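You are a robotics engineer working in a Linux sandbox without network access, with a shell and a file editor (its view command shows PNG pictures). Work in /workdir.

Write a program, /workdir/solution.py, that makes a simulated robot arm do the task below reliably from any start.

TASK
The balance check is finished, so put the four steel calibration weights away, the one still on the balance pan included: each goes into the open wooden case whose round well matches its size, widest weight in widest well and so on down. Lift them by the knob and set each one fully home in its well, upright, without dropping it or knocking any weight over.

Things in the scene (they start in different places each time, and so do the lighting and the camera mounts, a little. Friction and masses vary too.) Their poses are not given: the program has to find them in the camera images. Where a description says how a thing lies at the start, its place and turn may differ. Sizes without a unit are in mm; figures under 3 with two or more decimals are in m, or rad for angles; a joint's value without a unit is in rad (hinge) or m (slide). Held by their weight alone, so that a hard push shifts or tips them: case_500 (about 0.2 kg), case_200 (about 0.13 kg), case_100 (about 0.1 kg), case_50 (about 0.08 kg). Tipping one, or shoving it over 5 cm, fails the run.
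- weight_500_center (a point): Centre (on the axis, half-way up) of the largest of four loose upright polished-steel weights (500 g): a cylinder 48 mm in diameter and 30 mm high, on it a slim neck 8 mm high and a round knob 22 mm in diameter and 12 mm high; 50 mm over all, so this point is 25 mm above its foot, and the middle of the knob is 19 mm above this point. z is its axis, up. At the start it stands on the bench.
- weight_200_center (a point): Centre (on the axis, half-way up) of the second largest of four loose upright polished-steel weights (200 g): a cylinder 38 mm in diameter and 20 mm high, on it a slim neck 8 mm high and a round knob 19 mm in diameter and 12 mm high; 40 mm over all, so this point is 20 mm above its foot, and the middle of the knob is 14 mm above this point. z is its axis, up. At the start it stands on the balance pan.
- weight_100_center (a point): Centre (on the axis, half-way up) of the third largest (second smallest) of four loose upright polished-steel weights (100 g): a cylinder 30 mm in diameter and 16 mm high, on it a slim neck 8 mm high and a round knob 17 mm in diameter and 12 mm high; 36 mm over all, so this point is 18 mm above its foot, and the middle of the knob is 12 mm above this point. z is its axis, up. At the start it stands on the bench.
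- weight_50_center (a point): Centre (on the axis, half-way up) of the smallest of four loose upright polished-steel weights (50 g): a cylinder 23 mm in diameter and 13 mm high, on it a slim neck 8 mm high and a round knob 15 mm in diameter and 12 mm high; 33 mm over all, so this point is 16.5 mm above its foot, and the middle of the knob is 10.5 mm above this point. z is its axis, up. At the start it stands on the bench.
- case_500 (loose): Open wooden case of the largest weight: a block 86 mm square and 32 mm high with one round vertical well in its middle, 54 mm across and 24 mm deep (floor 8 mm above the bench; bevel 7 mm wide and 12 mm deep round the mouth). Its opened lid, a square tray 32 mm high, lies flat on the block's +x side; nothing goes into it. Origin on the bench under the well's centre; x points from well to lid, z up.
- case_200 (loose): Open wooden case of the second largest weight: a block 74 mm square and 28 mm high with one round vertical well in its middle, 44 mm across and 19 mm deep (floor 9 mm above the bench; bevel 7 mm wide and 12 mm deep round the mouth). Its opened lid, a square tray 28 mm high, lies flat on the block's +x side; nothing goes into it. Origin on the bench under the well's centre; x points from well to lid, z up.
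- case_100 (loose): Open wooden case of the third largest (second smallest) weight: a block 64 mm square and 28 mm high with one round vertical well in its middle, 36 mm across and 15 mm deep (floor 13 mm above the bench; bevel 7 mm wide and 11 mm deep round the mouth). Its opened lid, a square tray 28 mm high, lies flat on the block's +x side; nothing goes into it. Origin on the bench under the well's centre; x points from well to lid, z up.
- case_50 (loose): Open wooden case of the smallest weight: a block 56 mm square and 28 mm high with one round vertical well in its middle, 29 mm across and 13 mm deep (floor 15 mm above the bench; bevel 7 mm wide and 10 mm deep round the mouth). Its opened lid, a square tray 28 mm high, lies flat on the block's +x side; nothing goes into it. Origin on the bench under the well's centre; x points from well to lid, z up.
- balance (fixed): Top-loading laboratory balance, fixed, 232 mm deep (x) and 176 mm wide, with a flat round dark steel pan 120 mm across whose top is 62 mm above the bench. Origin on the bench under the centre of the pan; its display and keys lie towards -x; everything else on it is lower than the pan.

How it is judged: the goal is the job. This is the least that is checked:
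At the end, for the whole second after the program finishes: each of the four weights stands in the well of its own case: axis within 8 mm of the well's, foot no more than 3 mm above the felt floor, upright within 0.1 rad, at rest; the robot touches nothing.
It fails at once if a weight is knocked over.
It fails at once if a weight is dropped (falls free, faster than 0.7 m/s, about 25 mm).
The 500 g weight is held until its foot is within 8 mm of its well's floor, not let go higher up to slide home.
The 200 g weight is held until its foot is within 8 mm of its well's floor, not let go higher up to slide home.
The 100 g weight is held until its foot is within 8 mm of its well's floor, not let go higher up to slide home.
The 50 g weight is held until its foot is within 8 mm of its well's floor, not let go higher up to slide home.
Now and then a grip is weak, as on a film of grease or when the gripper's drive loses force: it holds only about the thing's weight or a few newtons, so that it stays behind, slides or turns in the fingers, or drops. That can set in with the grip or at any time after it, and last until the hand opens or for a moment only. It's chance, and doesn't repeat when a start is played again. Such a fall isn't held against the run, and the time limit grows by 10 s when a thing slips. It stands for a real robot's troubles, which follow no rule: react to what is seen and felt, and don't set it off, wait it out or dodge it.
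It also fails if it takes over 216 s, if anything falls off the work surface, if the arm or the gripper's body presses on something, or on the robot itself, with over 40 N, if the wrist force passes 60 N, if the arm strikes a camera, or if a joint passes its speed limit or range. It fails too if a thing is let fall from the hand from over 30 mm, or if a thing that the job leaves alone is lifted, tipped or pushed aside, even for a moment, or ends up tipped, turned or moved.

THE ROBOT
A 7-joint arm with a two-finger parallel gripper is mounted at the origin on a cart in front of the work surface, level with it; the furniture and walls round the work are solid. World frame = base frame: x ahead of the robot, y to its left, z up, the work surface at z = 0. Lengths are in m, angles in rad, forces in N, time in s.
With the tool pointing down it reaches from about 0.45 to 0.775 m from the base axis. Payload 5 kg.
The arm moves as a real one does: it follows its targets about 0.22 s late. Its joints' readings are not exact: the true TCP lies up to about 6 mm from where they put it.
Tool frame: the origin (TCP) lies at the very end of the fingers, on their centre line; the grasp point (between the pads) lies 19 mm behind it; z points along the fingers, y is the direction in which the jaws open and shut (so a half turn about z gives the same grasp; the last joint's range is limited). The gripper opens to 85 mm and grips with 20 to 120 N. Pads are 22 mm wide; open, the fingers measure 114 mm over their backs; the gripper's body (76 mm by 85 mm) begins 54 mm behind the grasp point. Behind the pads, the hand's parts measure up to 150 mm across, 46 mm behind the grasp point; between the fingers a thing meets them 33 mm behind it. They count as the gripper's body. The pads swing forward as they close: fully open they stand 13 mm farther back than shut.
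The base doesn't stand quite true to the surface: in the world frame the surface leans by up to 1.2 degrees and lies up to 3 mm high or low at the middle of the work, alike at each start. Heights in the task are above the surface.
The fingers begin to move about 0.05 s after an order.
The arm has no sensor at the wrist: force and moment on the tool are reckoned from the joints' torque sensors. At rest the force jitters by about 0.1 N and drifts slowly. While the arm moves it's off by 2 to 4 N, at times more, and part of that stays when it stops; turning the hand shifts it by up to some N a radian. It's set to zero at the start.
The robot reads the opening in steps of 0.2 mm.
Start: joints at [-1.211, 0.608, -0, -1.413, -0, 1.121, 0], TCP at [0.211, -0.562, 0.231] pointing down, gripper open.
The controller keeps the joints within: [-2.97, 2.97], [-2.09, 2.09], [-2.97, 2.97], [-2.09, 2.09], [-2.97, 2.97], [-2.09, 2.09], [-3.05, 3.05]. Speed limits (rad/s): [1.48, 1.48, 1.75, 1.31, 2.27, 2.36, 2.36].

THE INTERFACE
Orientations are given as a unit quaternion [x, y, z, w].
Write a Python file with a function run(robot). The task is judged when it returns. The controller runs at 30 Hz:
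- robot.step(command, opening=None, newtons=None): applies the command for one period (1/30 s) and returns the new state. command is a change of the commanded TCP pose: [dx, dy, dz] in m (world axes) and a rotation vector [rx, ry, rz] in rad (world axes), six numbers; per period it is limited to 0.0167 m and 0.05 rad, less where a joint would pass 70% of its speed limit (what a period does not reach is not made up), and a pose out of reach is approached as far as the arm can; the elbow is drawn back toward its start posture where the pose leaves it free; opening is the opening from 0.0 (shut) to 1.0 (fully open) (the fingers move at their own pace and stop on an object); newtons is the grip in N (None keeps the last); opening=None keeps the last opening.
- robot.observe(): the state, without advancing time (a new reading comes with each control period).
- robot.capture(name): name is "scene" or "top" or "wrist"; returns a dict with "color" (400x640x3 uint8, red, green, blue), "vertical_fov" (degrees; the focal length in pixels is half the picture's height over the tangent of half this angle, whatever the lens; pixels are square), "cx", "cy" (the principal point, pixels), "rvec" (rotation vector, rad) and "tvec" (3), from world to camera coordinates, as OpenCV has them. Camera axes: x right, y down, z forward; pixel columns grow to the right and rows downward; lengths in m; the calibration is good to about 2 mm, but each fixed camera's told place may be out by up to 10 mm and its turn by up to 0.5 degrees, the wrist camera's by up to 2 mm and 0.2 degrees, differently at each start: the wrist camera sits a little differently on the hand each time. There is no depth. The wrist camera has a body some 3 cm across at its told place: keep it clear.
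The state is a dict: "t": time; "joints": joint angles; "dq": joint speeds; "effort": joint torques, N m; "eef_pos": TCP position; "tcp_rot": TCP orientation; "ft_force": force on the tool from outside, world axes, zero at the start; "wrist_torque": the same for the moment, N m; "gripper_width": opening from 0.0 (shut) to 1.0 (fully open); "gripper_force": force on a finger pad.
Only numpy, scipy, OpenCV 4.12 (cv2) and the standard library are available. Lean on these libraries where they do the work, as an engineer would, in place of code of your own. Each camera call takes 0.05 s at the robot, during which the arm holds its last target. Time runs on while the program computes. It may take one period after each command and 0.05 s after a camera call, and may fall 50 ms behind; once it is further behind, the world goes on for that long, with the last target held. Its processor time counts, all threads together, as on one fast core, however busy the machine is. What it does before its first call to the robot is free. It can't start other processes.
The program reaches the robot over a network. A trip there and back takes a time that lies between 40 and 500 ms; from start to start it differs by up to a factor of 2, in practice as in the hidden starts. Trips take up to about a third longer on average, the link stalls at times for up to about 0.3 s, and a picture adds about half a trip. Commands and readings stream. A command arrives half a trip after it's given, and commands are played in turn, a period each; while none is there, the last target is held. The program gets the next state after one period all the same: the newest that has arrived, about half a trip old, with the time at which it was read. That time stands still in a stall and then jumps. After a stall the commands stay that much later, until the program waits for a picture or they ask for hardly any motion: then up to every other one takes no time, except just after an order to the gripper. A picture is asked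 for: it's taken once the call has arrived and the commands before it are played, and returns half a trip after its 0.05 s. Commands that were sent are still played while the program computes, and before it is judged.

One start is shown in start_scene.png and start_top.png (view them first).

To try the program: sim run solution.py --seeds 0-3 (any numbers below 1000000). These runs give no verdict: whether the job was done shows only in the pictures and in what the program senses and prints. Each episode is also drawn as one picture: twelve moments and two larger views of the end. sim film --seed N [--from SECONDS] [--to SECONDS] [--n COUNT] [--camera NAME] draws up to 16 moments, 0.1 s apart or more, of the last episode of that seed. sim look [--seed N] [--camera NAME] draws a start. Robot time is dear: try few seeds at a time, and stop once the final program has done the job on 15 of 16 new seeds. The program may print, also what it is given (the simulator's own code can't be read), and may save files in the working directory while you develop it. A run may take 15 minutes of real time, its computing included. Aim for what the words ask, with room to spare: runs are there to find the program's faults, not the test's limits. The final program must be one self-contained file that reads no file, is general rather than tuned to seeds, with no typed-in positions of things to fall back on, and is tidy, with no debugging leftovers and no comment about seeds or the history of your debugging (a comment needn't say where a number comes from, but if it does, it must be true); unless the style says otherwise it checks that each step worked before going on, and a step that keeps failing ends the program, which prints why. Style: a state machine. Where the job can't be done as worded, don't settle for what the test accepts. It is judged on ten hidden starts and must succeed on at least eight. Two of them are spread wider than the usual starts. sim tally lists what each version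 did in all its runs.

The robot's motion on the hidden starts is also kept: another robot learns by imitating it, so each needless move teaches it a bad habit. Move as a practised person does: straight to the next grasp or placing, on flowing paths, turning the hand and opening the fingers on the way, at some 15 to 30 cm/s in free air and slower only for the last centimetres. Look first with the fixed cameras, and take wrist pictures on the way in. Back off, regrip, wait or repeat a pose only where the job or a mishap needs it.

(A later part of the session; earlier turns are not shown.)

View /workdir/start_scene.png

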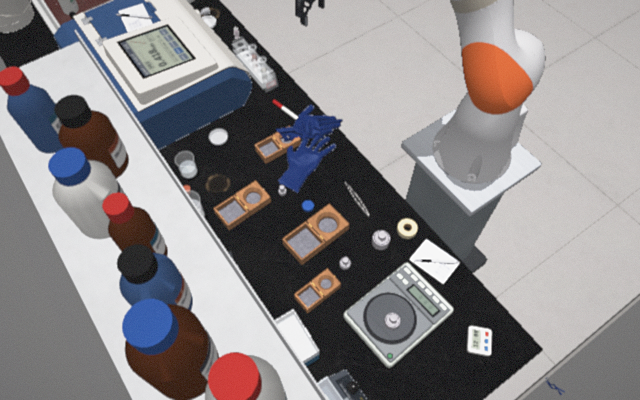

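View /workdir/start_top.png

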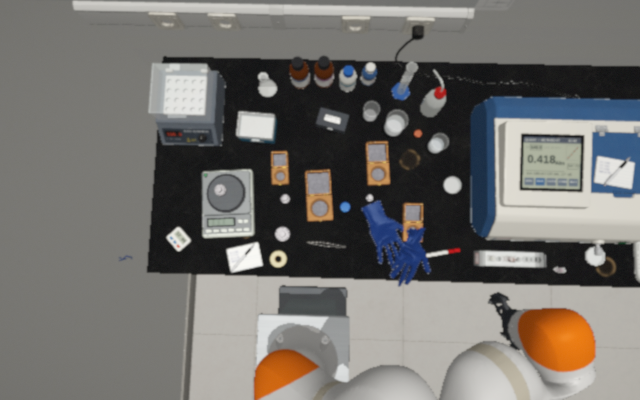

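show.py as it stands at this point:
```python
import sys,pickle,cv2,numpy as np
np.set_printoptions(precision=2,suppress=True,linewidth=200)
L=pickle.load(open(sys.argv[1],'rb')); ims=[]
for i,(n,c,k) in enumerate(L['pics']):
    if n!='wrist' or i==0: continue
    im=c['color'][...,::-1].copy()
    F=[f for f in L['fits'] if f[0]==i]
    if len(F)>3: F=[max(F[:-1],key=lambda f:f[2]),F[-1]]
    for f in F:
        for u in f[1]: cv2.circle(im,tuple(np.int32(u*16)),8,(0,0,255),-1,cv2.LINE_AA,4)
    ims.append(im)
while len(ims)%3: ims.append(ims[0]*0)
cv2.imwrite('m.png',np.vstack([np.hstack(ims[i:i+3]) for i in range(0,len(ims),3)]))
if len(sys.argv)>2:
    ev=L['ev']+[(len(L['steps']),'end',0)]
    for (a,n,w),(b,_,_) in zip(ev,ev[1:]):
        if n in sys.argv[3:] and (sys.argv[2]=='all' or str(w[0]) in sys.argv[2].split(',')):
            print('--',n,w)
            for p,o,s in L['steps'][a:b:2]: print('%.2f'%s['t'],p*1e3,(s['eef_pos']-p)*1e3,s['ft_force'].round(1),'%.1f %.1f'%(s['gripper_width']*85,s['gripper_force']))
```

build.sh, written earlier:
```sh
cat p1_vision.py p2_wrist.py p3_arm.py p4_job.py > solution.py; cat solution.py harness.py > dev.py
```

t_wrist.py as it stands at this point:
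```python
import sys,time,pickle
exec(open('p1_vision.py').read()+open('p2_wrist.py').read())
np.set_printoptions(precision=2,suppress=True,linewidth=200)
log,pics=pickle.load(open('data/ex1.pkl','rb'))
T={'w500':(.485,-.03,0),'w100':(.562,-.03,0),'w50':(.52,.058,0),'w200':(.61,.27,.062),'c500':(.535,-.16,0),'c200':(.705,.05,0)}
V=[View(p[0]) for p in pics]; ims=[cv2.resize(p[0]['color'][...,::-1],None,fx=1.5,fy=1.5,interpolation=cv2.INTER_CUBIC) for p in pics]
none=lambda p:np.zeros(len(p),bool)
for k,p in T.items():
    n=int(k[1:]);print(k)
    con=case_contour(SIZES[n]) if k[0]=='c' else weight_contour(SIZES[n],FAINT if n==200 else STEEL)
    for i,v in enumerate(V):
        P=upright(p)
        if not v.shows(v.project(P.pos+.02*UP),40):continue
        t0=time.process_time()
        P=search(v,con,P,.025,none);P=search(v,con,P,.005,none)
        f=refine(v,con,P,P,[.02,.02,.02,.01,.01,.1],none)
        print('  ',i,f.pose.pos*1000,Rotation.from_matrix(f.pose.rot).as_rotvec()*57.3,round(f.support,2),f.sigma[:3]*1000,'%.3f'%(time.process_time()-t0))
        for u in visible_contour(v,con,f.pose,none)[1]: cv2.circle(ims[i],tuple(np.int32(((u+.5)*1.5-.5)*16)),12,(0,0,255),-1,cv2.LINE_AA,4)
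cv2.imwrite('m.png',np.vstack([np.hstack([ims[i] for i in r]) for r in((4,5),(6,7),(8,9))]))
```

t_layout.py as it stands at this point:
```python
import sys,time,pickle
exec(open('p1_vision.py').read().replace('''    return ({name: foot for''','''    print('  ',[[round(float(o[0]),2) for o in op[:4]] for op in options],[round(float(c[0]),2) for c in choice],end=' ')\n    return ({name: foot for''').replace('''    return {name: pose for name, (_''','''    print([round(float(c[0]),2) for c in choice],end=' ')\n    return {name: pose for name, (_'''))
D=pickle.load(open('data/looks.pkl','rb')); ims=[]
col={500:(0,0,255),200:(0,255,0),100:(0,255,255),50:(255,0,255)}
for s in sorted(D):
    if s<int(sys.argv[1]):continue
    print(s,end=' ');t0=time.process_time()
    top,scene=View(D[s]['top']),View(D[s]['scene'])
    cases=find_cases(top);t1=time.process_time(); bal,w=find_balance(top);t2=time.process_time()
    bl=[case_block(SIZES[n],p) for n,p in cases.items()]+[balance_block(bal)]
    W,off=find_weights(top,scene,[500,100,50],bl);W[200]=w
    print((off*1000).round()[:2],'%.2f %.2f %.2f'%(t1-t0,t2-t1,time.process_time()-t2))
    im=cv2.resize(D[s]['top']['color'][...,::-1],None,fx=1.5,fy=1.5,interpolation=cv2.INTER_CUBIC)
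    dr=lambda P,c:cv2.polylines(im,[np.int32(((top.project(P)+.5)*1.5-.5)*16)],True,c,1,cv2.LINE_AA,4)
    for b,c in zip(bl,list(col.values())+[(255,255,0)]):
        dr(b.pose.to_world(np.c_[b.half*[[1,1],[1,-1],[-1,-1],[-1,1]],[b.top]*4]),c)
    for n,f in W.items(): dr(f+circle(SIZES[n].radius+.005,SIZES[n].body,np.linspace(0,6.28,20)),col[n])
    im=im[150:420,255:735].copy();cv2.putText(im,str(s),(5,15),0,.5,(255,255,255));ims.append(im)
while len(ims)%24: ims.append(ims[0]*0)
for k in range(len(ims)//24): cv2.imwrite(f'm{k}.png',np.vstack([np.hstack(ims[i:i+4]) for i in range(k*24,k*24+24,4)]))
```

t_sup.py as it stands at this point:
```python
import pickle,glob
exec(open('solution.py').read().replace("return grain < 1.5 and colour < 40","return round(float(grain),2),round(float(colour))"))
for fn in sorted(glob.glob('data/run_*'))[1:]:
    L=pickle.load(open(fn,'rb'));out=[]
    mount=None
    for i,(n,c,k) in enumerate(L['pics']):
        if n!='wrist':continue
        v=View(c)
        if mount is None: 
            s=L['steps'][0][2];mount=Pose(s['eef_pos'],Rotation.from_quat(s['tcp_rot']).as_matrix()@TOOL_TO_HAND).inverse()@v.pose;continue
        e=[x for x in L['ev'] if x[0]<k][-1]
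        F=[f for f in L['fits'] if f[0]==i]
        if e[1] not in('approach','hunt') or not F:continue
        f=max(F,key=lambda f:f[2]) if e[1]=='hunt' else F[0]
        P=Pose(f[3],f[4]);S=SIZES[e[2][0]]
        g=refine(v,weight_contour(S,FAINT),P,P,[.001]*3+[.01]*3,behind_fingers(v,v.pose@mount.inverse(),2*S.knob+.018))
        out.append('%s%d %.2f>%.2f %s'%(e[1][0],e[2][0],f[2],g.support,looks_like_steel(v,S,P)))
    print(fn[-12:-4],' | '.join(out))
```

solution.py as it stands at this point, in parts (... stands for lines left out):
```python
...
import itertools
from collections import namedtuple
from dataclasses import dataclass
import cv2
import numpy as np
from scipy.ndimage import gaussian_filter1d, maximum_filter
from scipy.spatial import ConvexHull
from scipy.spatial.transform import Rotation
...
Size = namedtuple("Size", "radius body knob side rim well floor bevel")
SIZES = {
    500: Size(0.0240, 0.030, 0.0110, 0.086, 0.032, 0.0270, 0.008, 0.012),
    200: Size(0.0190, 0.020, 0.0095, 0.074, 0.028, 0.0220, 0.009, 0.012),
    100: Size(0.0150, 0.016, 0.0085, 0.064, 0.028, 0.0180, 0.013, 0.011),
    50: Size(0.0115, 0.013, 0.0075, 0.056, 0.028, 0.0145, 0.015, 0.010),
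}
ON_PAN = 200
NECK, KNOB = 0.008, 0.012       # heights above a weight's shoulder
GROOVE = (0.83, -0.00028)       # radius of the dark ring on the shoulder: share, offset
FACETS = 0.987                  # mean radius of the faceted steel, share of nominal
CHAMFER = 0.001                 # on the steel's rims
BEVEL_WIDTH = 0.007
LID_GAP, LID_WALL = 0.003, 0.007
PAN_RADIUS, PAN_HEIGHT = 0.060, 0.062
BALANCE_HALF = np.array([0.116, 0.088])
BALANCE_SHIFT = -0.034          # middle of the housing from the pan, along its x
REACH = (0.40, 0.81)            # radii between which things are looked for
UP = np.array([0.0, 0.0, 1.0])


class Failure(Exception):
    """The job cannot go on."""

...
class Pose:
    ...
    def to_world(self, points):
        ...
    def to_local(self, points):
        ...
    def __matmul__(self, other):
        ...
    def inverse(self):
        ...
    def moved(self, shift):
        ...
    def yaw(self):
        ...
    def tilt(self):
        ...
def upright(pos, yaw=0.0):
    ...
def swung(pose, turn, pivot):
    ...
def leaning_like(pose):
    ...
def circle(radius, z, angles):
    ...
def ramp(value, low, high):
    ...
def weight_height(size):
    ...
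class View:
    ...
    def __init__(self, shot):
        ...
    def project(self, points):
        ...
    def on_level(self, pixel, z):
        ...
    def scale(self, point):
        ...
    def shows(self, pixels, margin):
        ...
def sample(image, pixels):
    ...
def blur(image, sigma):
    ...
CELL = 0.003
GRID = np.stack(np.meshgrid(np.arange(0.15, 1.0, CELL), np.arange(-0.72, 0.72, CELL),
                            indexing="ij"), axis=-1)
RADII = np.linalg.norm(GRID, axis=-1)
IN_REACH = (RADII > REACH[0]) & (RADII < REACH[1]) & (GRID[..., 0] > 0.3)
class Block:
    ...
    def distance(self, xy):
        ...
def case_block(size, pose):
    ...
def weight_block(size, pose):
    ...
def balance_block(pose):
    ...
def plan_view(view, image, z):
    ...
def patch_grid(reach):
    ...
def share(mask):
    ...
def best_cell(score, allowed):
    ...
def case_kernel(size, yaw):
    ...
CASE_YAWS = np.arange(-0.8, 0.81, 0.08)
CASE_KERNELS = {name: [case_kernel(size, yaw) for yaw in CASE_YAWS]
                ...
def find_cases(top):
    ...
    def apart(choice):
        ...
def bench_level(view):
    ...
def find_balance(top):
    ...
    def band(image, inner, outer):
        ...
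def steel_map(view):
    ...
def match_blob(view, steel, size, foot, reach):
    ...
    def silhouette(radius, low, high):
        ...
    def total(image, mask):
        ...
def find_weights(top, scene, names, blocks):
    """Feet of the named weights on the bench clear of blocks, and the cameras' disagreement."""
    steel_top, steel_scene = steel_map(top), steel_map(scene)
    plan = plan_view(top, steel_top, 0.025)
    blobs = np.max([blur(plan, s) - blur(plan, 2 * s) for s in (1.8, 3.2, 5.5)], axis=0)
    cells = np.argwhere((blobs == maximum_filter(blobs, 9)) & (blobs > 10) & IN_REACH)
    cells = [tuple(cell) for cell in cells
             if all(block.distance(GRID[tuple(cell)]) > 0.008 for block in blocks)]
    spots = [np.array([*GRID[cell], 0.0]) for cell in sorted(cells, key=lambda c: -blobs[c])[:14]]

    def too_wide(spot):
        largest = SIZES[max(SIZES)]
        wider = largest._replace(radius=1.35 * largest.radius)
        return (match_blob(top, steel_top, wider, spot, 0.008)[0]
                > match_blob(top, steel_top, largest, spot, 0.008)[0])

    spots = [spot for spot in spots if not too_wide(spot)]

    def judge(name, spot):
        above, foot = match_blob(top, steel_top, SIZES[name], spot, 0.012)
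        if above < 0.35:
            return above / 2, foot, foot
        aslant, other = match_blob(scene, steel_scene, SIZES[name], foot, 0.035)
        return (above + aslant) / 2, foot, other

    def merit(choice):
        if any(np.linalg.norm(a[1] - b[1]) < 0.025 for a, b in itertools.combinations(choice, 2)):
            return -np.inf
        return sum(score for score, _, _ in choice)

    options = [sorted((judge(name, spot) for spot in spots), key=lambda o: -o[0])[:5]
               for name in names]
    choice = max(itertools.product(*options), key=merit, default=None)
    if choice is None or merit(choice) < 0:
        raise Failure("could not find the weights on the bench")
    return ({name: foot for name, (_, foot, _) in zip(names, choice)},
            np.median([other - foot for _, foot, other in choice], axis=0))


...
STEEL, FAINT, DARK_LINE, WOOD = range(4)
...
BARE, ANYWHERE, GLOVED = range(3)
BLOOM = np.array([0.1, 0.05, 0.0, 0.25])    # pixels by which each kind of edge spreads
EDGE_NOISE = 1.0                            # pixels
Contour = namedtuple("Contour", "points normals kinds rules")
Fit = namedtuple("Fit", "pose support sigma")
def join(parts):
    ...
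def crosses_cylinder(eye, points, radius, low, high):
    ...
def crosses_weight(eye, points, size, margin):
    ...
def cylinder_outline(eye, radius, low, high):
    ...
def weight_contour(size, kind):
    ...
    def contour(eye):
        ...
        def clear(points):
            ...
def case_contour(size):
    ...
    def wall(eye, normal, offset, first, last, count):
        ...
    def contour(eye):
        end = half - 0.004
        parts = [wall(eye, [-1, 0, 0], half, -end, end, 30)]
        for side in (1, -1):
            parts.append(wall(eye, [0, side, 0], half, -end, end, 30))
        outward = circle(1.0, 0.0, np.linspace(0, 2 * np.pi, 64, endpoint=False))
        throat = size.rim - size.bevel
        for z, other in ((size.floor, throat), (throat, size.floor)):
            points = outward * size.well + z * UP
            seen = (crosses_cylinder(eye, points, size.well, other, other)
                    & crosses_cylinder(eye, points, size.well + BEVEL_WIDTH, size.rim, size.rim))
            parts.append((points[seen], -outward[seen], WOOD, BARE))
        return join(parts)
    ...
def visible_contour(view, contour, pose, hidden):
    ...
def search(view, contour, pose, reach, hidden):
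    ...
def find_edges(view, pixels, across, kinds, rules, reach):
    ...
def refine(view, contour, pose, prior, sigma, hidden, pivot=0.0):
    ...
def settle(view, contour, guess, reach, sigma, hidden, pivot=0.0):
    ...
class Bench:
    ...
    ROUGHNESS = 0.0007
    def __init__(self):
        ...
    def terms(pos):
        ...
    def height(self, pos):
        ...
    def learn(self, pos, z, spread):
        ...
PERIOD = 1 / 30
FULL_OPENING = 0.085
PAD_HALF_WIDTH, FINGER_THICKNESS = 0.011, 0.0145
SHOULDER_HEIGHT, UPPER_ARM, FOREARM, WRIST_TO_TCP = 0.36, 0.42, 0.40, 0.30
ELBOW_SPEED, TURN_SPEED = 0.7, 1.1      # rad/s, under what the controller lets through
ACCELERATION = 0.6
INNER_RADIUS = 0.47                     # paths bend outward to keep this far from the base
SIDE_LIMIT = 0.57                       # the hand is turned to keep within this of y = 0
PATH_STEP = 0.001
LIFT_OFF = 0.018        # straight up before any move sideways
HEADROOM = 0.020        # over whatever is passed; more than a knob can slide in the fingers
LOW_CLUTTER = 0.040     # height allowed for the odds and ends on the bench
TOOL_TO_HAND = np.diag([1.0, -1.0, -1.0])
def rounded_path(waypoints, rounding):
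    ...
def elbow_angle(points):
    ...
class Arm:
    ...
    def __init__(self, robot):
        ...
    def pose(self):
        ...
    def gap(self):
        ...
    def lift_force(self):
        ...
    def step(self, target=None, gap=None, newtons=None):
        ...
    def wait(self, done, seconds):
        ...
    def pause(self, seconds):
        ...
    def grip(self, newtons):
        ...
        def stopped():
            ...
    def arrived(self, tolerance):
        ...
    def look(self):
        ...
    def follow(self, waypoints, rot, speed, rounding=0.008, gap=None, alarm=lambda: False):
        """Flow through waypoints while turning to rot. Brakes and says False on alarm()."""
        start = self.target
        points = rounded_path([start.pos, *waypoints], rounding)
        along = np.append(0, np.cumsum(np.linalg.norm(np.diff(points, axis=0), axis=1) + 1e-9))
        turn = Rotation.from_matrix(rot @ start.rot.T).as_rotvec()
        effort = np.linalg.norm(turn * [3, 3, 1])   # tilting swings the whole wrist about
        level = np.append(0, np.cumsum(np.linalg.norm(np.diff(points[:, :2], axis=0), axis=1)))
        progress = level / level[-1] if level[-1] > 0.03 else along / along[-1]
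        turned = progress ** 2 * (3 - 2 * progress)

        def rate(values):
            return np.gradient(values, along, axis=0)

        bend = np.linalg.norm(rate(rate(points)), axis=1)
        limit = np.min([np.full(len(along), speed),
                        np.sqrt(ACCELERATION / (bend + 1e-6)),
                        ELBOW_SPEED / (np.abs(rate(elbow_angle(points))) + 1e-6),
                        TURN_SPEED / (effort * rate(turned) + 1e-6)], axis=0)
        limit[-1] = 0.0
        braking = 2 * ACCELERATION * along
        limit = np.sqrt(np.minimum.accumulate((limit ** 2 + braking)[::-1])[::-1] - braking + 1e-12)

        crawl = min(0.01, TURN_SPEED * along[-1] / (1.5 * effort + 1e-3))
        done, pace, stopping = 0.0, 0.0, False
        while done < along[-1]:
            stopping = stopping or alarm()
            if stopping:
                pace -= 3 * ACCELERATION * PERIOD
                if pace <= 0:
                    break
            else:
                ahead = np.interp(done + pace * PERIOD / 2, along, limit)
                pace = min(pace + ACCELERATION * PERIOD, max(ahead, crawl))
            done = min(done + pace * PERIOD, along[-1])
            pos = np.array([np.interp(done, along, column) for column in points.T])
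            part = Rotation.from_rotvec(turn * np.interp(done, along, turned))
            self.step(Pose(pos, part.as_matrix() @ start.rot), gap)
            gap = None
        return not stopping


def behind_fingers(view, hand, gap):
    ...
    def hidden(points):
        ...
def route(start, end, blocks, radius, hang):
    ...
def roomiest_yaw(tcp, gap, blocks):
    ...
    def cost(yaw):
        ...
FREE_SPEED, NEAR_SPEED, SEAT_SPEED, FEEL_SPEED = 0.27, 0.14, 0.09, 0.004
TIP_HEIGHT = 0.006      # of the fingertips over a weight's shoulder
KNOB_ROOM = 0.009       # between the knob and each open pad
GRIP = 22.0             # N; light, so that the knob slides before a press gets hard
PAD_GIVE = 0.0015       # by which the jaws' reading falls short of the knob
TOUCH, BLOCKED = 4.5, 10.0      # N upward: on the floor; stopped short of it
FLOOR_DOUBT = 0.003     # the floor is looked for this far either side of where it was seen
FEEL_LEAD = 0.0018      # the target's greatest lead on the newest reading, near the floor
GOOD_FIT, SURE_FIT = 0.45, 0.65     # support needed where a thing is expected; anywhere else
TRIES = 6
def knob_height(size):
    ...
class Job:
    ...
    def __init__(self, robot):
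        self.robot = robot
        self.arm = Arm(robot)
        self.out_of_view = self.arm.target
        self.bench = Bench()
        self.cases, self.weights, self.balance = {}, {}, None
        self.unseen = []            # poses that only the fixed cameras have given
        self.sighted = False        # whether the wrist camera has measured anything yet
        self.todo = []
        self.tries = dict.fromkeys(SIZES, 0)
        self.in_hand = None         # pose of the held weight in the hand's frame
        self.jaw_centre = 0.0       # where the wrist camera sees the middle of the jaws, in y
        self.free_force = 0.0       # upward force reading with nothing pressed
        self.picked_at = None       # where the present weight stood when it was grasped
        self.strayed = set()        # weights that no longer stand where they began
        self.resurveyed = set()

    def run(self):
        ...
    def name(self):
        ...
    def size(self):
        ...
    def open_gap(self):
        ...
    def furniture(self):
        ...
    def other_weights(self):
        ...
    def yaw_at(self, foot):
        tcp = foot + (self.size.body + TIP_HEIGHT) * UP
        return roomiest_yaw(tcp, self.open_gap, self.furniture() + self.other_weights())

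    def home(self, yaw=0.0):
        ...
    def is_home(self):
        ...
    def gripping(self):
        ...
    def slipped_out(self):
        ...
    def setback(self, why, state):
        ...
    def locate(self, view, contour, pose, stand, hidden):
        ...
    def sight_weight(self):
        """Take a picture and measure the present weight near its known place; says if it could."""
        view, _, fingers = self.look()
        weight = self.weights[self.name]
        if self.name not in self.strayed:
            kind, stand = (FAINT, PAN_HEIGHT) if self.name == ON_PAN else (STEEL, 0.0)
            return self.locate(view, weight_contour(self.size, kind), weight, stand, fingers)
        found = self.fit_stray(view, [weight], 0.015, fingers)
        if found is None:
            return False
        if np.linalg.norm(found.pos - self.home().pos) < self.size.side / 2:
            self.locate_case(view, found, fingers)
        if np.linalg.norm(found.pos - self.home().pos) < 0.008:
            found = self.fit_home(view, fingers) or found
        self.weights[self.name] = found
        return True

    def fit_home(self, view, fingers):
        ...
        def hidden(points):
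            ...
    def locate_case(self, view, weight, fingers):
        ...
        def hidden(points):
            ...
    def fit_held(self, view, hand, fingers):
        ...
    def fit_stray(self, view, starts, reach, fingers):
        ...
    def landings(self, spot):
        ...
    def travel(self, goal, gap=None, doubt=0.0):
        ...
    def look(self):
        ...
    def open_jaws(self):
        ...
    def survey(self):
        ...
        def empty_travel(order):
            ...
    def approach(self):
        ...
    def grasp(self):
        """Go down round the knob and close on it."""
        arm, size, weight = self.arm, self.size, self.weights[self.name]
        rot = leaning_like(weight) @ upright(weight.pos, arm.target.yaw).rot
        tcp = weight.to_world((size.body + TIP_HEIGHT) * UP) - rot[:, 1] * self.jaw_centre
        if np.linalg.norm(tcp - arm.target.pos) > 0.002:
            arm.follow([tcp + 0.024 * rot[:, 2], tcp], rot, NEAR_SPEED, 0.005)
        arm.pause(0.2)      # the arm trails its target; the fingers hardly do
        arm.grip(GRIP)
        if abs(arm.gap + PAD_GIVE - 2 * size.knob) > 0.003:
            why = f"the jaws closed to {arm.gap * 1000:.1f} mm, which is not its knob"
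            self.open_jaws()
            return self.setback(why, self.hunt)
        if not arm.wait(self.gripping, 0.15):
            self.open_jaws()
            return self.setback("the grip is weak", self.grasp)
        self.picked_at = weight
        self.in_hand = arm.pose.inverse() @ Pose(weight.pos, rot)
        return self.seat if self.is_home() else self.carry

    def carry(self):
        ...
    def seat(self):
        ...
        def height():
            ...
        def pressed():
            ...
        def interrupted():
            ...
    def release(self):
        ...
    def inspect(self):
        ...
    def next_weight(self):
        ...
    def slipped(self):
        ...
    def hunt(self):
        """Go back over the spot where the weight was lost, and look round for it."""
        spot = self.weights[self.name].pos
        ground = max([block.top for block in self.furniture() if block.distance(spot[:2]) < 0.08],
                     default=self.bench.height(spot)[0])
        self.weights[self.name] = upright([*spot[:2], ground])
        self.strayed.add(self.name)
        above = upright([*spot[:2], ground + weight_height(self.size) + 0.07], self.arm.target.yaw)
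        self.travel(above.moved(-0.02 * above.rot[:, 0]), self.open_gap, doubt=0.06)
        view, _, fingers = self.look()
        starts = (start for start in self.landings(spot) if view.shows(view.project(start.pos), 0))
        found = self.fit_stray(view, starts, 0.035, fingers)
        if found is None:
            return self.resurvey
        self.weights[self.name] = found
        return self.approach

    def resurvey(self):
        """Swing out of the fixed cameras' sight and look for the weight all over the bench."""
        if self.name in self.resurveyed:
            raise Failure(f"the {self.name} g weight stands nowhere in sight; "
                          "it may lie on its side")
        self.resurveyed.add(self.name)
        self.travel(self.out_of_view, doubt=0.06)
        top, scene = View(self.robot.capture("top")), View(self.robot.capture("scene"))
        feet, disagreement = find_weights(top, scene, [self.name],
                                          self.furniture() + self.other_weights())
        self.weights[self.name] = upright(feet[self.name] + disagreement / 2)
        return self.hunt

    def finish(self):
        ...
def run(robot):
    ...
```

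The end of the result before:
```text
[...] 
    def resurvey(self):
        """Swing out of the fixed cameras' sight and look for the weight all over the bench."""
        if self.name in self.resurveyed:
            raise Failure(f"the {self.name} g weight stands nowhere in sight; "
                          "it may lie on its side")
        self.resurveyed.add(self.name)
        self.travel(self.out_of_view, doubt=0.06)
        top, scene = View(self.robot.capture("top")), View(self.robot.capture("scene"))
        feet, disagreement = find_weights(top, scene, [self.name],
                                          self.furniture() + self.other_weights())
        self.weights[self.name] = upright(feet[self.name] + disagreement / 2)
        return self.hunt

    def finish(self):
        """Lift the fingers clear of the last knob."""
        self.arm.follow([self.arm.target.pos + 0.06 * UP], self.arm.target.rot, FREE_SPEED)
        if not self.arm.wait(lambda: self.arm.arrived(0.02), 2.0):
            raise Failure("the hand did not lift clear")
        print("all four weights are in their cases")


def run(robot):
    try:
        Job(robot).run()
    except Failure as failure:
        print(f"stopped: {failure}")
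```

```bash
cd /workdir; python3 - <<'E'
def edit(f,pairs):
    s=open(f).read()
    for a,b in pairs:
        assert a in s,a
        s=s.replace(a,b)
    open(f,'w').write(s)
edit('p3_arm.py',[('''            self.step(Pose(pos, part.as_matrix() @ start.rot), gap)
            gap = None
''','''            under_way = done >= min(0.08, along[-1] / 2)
            self.step(Pose(pos, part.as_matrix() @ start.rot), gap if under_way else None)
            if under_way:
                gap = None
'''),('''"""Flow through waypoints while turning to rot. Brakes and says False on alarm()."""''','''"""Flow through waypoints, turning to rot and setting the jaws to gap on the way.

        Brakes and says False on alarm().
        """''')])
edit('p4_job.py',[("2 * size.knob) > 0.003:","2 * size.knob) > 0.0015:"),
("        self.resurveyed = set()\n","        self.dead_ends = {name: [] for name in SIZES}       # spots searched in vain\n"),
('''        if found is None:
            return self.resurvey
''','''        if found is None:
            self.dead_ends[self.name].append(Block(upright(spot), np.zeros(2), 0.015, ground))
            return self.setback("not in the wrist camera's sight", self.resurvey)
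'''),
("        if self.name in self.resurveyed:\n","        dead_ends = self.dead_ends[self.name]\n        if len(dead_ends) > 2:\n"),
("        self.resurveyed.add(self.name)\n",""),
("self.furniture() + self.other_weights())\n        self.weights[self.name] = upright(feet","self.furniture() + self.other_weights() + dead_ends)\n        self.weights[self.name] = upright(feet")])
edit('p1_vision.py',[('''        return sum(score for score, _, _ in choice)
''','''        # The cameras disagree alike about all true weights; a flat look-alike shifts by parallax.
        shifts = np.array([other - foot for _, foot, other in choice])
        odd = np.linalg.norm(shifts - np.median(shifts, axis=0), axis=1)
        return sum(score for score, _, _ in choice) - np.clip(10 * (odd - 0.005), 0, 0.15).sum()
''')])
E
sh build.sh; python3 - <<'E'
import pickle,time
src=open('p1_vision.py').read().replace("    return ({name: foot for","    R=sorted(itertools.product(*options),key=merit)[::-1];MG.append(merit(R[0])-merit(R[1]))\n    return ({name: foot for")
MG=[];exec(src)
D=pickle.load(open('data/looks.pkl','rb'));O={}
for s in sorted(D):
    top,scene=View(D[s]['top']),View(D[s]['scene']);cases=find_cases(top);bal,w=find_balance(top)
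    W,_=find_weights(top,scene,[500,100,50],[case_block(SIZES[n],p) for n,p in cases.items()]+[balance_block(bal)])
    if s in(38,15,32):print(s,W)
print({s:round(float(m),2) for s,m in zip(sorted(D),MG)})
E
sim run solution.py --seeds 200-203
```

```text
15 {500: array([5.70030812e-01, 1.46300927e-01, 2.77555756e-17]), 100: array([ 5.33324529e-01, -2.16046235e-01,  1.38777878e-17]), 50: array([ 4.59015353e-01,  2.21591555e-02, -9.88792381e-17])}
32 {500: array([5.92160234e-01, 4.91488301e-02, 2.77555756e-17]), 100: array([ 3.75014788e-01, -2.46687457e-01,  1.38777878e-17]), 50: array([ 4.72162464e-01,  1.03158162e-01, -9.88792381e-17])}
38 {500: array([ 5.14854644e-01, -1.08516852e-02,  2.77555756e-17]), 100: array([4.44000000e-01, 1.80000000e-02, 1.38777878e-17]), 50: array([ 4.60843434e-01, -2.21986867e-01, -9.88792381e-17])}
{0: 0.33, 1: 0.18, 2: 0.33, 3: 0.32, 4: 0.29, 5: 0.3, 6: 0.27, 7: 0.3, 8: 0.3, 9: 0.33, 10: 0.13, 11: 0.3, 12: 0.29, 13: 0.36, 14: 0.26, 15: 0.35, 16: 0.36, 17: 0.39, 18: 0.35, 19: 0.38, 20: 0.37, 21: 0.3, 22: 0.37, 23: 0.35, 24: 0.29, 25: 0.44, 26: 0.36, 27: 0.37, 28: 0.31, 29: 0.29, 30: 0.27, 31: 0.38, 32: 0.09, 33: 0.26, 34: 0.26, 35: 0.31, 36: 0.29, 37: 0.34, 38: 0.17, 39: 0.37, 40: 0.26, 41: 0.4, 42: 0.29, 43: 0.28}
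seed 200: ran (41.62 s, 0.48 s of it while the program computed)
  peaks (forces smoothed over 0.04 s; joint_speed as a share of its limit): {'wrist_N': 19.83, 'joint_speed': 0.53}
  printed:
    all four weights are in their cases
seed 201: ran (39.6 s, 0.56 s of it while the program computed)
  peaks (forces smoothed over 0.04 s; joint_speed as a share of its limit): {'wrist_N': 21.88, 'joint_speed': 0.51}
  printed:
    100 g weight: it stopped short of the floor
    100 g weight: it has shifted in the fingers
    all four weights are in their cases
seed 202: ran (34.55 s, 0.54 s of it while the program computed)
  peaks (forces smoothed over 0.04 s; joint_speed as a share of its limit): {'wrist_N': 18.35, 'joint_speed': 0.53}
  printed:
    all four weights are in their cases
seed 203: ran (34.66 s, 0.44 s of it while the program computed)
  peaks (forces smoothed over 0.04 s; joint_speed as a share of its limit): {'wrist_N': 19.55, 'joint_speed': 0.52}
  printed:
    all four weights are in their cases
seed 200 drawn, picture: /workdir/pics/film_27_200.png
seed 201 drawn, picture: /workdir/pics/film_27_201.png
seed 202 drawn, picture: /workdir/pics/film_27_202.png
seed 203 drawn, picture: /workdir/pics/film_27_203.png
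4 run
```

```bash
cd /workdir; cat > ends.py <<'E'
import sys,cv2,numpy as np
im=[]
for f in sys.argv[1:]:
    a=cv2.imread(f)[675:]; top=cv2.resize(a[80:290,720:1080],None,fx=450/210,fy=450/210,interpolation=cv2.INTER_CUBIC)
    r=np.hstack([cv2.resize(a[:,:600],(200,150)).repeat(1,0).copy() if 0 else a[:450,130:450],top[:450,:640]]); r=cv2.convertScaleAbs(r,alpha=1.4); cv2.putText(r,f[-7:-4],(5,20),0,.7,(0,255,255),2); im.append(r)
cv2.imwrite('m.png',np.vstack([np.hstack(im[i:i+2]) for i in range(0,len(im),2)]))
E
python3 ends.py pics/film_27_20?.png; sim film --seed 201 --from 12 --to 34 --n 16 --camera wrist
```

View /workdir/m.png

View /workdir/pics/film_27_201.png

```text
picture: /workdir/pics/part_1_201.png
```

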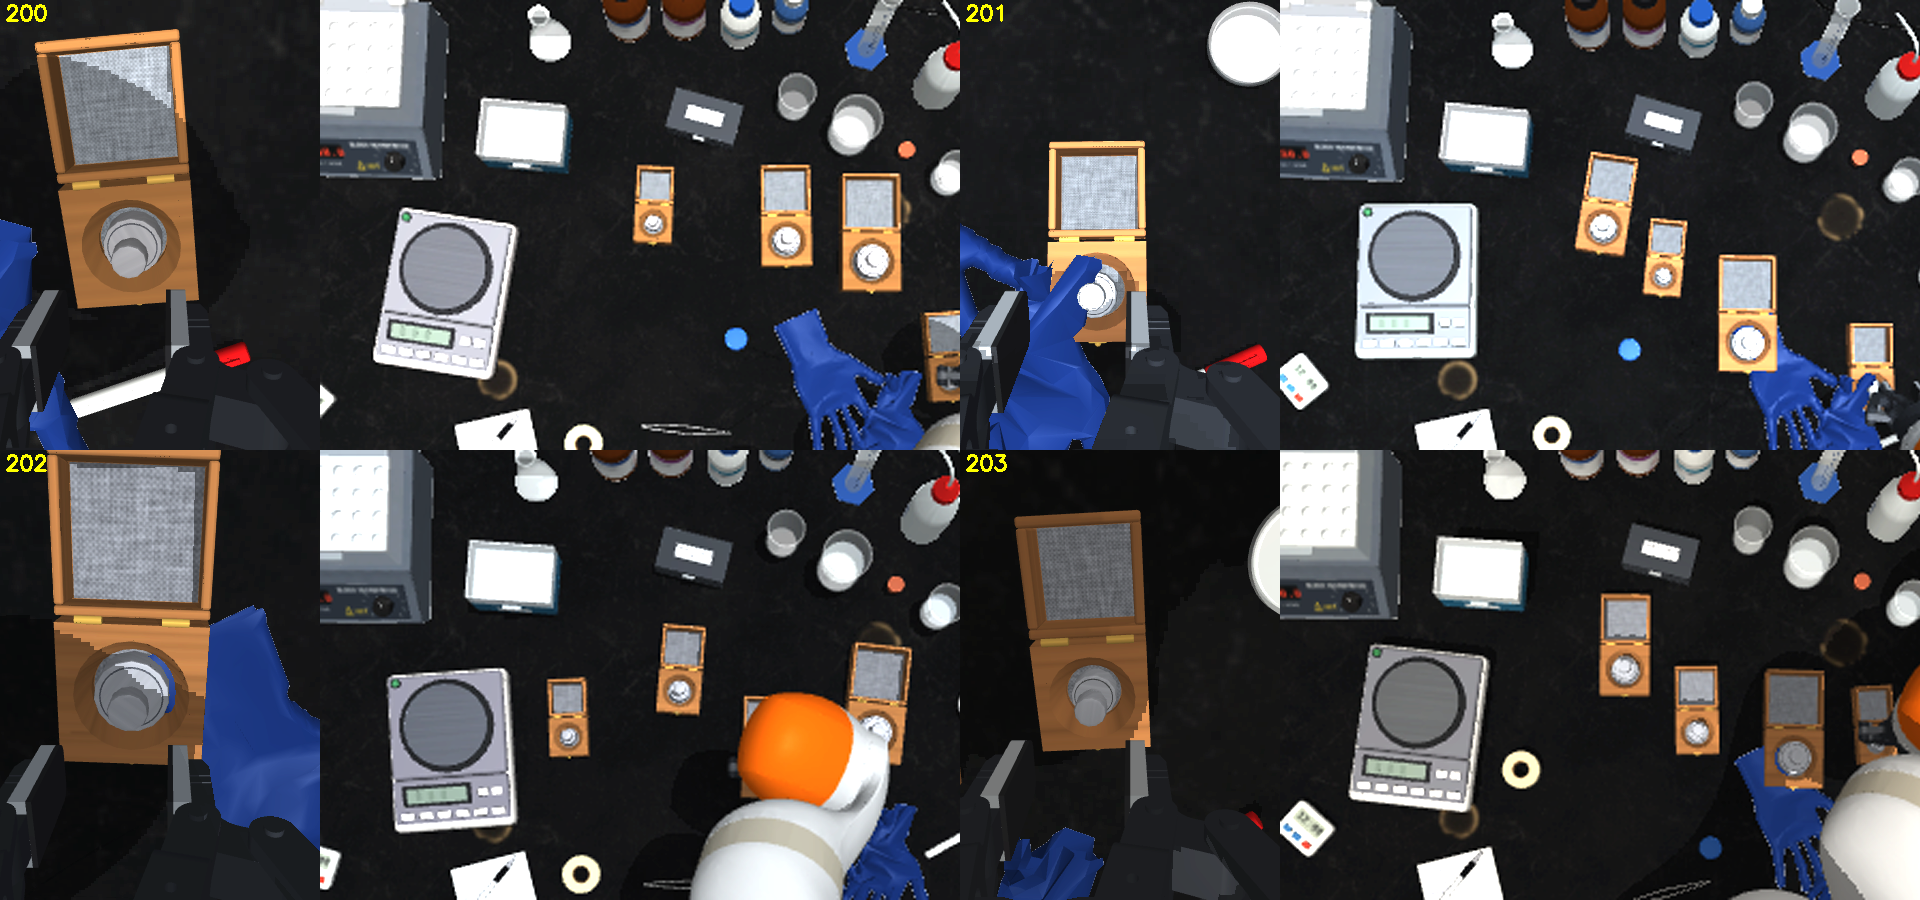

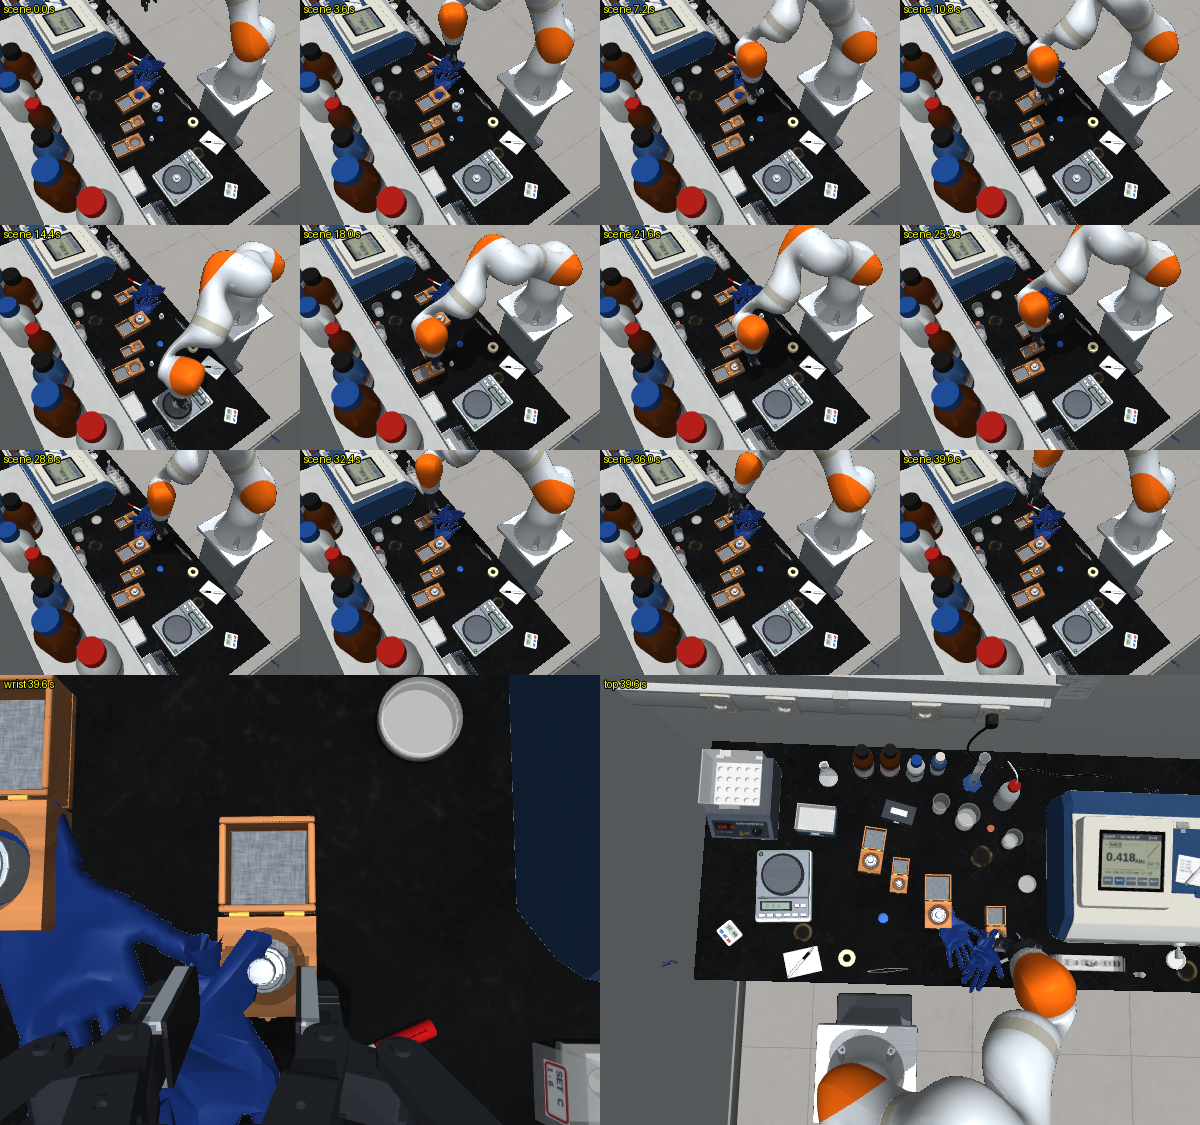

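```bash
cd /workdir; sim run dev.py --seeds 201 > o1.txt; sed -n '/approach \[100/,$p' o1.txt; python3 show.py $(grep -o 'data/run.*pkl' o1.txt); python3 -c "
import cv2;cv2.imwrite('m.png',cv2.imread('m.png')[800:])"
```

View /workdir/m.png

```text
    24.4 approach [100]
        fit [ 392.16 -176.99    2.72] d [ 0.08 -0.18 -0.24] rot [-0.23  0.24  0.  ] sup 1.00 sz 0.69
        grip 15.7 F 22.7 yaw -0.00
        fit [ 438.19 -404.29   53.45] d [0.25 0.05 0.15] rot [-0.02 -0.28 -0.  ] sup 0.76 sz 0.67
        fit [ 446.24 -405.7     6.58] d [0.16 0.34 1.18] rot [-0.02 -0.03 -4.05] sup 0.98 sz 0.58
        seat: foot-floor -0.51  F 6.8
    31.7 finish []
    all four weights are in their cases
seed 201 drawn, picture: /workdir/pics/film_28_201.png
1 run
```

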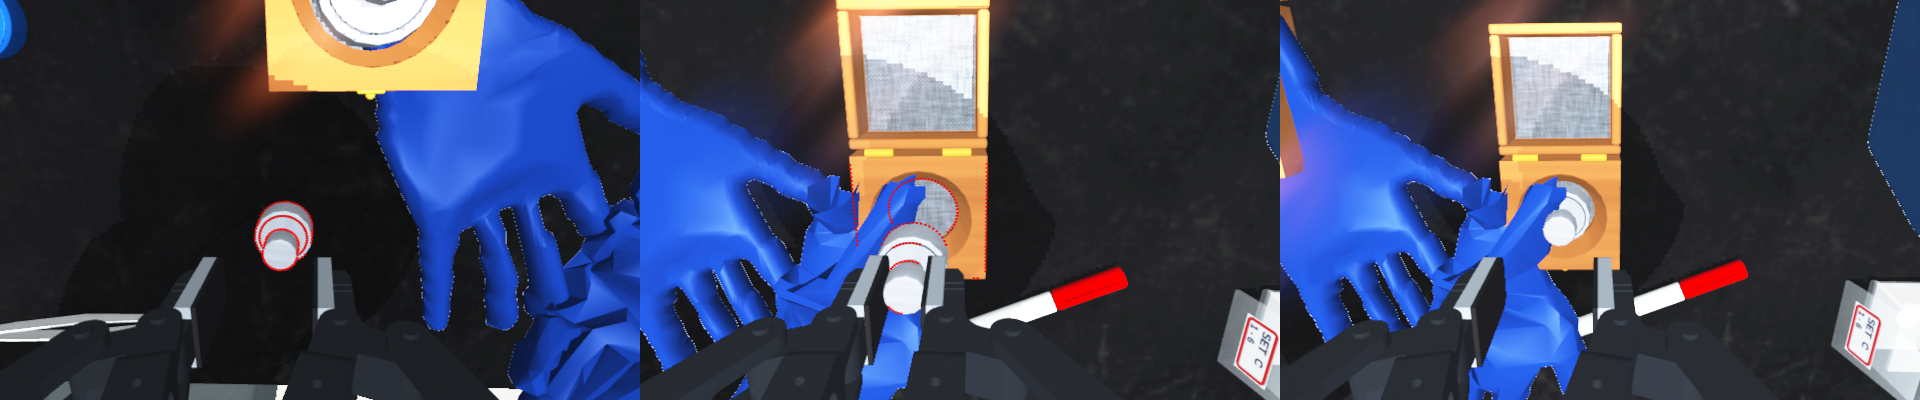

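```bash
cd /workdir; cat > t_lid.py <<'E'
import pickle,glob
exec(open('solution.py').read())
R=[]
for fn in sorted(glob.glob('data/run_*'))[1:]:
    L=pickle.load(open(fn,'rb'))
    for i,(n,c,k) in enumerate(L['pics']):
        F=[f for f in L['fits'] if f[0]==i]
        if n!='wrist' or not F:continue
        e=[x for x in L['ev'] if x[0]<k][-1]
        if e[1]!='carry' or F[-1][2]<.95:continue
        v=View(c);P=Pose(F[-1][3],F[-1][4]);S=SIZES[e[2][0]]
        xs=np.arange(0.002,.03,.0001);pts=np.array([[[S.side/2+x,y,0.0] for x in xs] for y in np.linspace(-.012,.012,9)])
        u=v.project(P.to_world(pts))
        if u[...,1].min()<2:continue
        w=gaussian_filter1d(sample(v.warm,u).mean(0),3);j=np.where(w>25)[0].max()
        g=-np.gradient(w);lo=max(j-15,0);j=lo+np.argmax(g[lo:j+15]);x=xs[j];E=P.to_local(v.pose.pos)
        R.append((e[2][0],x,(E[0]-S.side/2-x)/E[2]))
R=np.array(R)
for n in SIZES:
    r=R[R[:,0]==n];A=np.c_[np.ones(len(r)),-r[:,2]];c=np.linalg.lstsq(A,r[:,1],rcond=None)[0]
    print(n,len(r),'x0,z0',c*1e3,'res',np.std(A@c-r[:,1])*1e3,'slope',r[:,2].min(),r[:,2].max(),'x at z=4:',np.median(r[:,1]+.004*r[:,2])*1e3,np.std(r[:,1]+.004*r[:,2])*1e3)
E
python3 t_lid.py
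```

```text
500 16 x0,z0 [ 7.66482686 -0.54839256] res 0.5468800694612169 slope 0.03447801242598834 0.1359247135280693 x at z=4: 7.9799035453698135 0.5628806982490228
200 14 x0,z0 [8.02890755 5.87478459] res 0.155038007652793 slope 0.0978154056458745 0.1596190036802247 x at z=4: 7.800560975350973 0.15876157656531126
100 20 x0,z0 [ 8.75192791 11.88833506] res 0.2764764870010437 slope 0.09753971614804387 0.16010515207091378 x at z=4: 7.697610945495193 0.32333393149611944
50 11 x0,z0 [7.92783922 5.55129388] res 0.15426590285582606 slope 0.10823117900156679 0.18332507713656507 x at z=4: 7.7329247160062575 0.1580688221049597
```

```bash
cd /workdir; python3 - <<'E'
def edit(f,pairs):
    s=open(f).read()
    for a,b in pairs:
        assert a in s,a
        s=s.replace(a,b)
    open(f,'w').write(s)
edit('p1_vision.py',[("LID_GAP, LID_WALL = 0.003, 0.007\n","LID_GAP, LID_WALL = 0.003, 0.007\nLID_FELT = (0.0079, 0.005)      # near edge of the lid's felt: past the block, over the bench\n"),("REACH = (0.40, 0.81) ","REACH = (0.39, 0.81) ")])
edit('p2_wrist.py',[('''        outward = circle(1.0''','''        felt_x, felt_z = half + LID_FELT[0], LID_FELT[1]
        if eye[0] > felt_x + 0.004:
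            felt = [[felt_x, y, felt_z] for y in np.linspace(0.012 - half, half - 0.012, 20)]
            parts.append((np.array(felt), np.array([1.0, 0.0, 0.0]), WOOD, BARE))
        outward = circle(1.0''')])
E
sh build.sh; cat > t_re.py <<'E'
import pickle,glob
exec(open('solution.py').read());np.set_printoptions(precision=2,suppress=True)
rng=np.random.default_rng(0);R=[]
for fn in sorted(glob.glob('data/run_*'))[1:]:
    L=pickle.load(open(fn,'rb'));s=L['steps'][0][2]
    mount=Pose(s['eef_pos'],Rotation.from_quat(s['tcp_rot']).as_matrix()@TOOL_TO_HAND).inverse()@View(L['pics'][0][1]).pose
    for i,(n,c,k) in enumerate(L['pics']):
        F=[f for f in L['fits'] if f[0]==i]
        if n!='wrist' or not F:continue
        e=[x for x in L['ev'] if x[0]<k][-1]
        if e[1]!='carry':continue
        v=View(c);P=Pose(F[-1][3],F[-1][4]);S=SIZES[e[2][0]];h=max(F[:-1],key=lambda f:f[2]);H=Pose(h[3],h[4])
        fg=behind_fingers(v,v.pose@mount.inverse(),2*S.knob-.0015);eye=H.to_local(v.pose.pos)
        hid=lambda p:fg(p)|crosses_weight(eye,H.to_local(p),S,.0015)
        for _ in range(4):
            f=settle(v,case_contour(S),upright(P.pos+rng.uniform(-1,1,3)*[.009,.009,.005],P.yaw+rng.uniform(-.08,.08)),.012,[.01,.01,.005,.008,.008,.1],hid)
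            R.append([*(f.pose.pos-P.pos)*1e3,f.support])
R=np.array(R);print(len(R),R.mean(0),R.min(0),R.max(0))
D=pickle.load(open('data/looks.pkl','rb'))
old={}
for lo in(.41,.39):
    IN_REACH=(RADII>lo)&(RADII<.81)&(GRID[...,0]>.3)
    for s in sorted(D):
        top,scene=View(D[s]['top']),View(D[s]['scene']);cases=find_cases(top);bal,w=find_balance(top)
        W,_=find_weights(top,scene,[500,100,50],[case_block(SIZES[n],p) for n,p in cases.items()]+[balance_block(bal)])
        x=np.array([*W.values(),w]+[p.pos for p in cases.values()])
        if abs(old.setdefault(s,x)-x).max()>.004:print('differs',s)
E
python3 t_re.py; md5sum solution.py; sim run solution.py --seeds 300-303
```

```text
248 [-0.09  0.02 -0.06  0.99] [-0.82 -0.07 -0.41  0.76] [1.87 0.11 0.5  1.  ]
2d802061523b6d16629934670fd7e4ad  solution.py
seed 300: ran (37.02 s, 0.43 s of it while the program computed)
  peaks (forces smoothed over 0.04 s; joint_speed as a share of its limit): {'wrist_N': 16.95, 'joint_speed': 0.5}
  printed:
    all four weights are in their cases
seed 301: ran (39.41 s, 0.44 s of it while the program computed)
  peaks (forces smoothed over 0.04 s; joint_speed as a share of its limit): {'wrist_N': 19.64, 'joint_speed': 0.53}
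  printed:
    all four weights are in their cases
seed 302: ran (35.01 s, 0.47 s of it while the program computed)
  peaks (forces smoothed over 0.04 s; joint_speed as a share of its limit): {'wrist_N': 19.22, 'joint_speed': 0.53}
  printed:
    all four weights are in their cases
seed 303: ran (35.37 s, 0.45 s of it while the program computed)
  peaks (forces smoothed over 0.04 s; joint_speed as a share of its limit): {'wrist_N': 18.68, 'joint_speed': 0.45}
  printed:
    all four weights are in their cases
seed 300 drawn, picture: /workdir/pics/film_32_300.png
seed 301 drawn, picture: /workdir/pics/film_32_301.png
seed 302 drawn, picture: /workdir/pics/film_32_302.png
seed 303 drawn, picture: /workdir/pics/film_32_303.png
4 run
```

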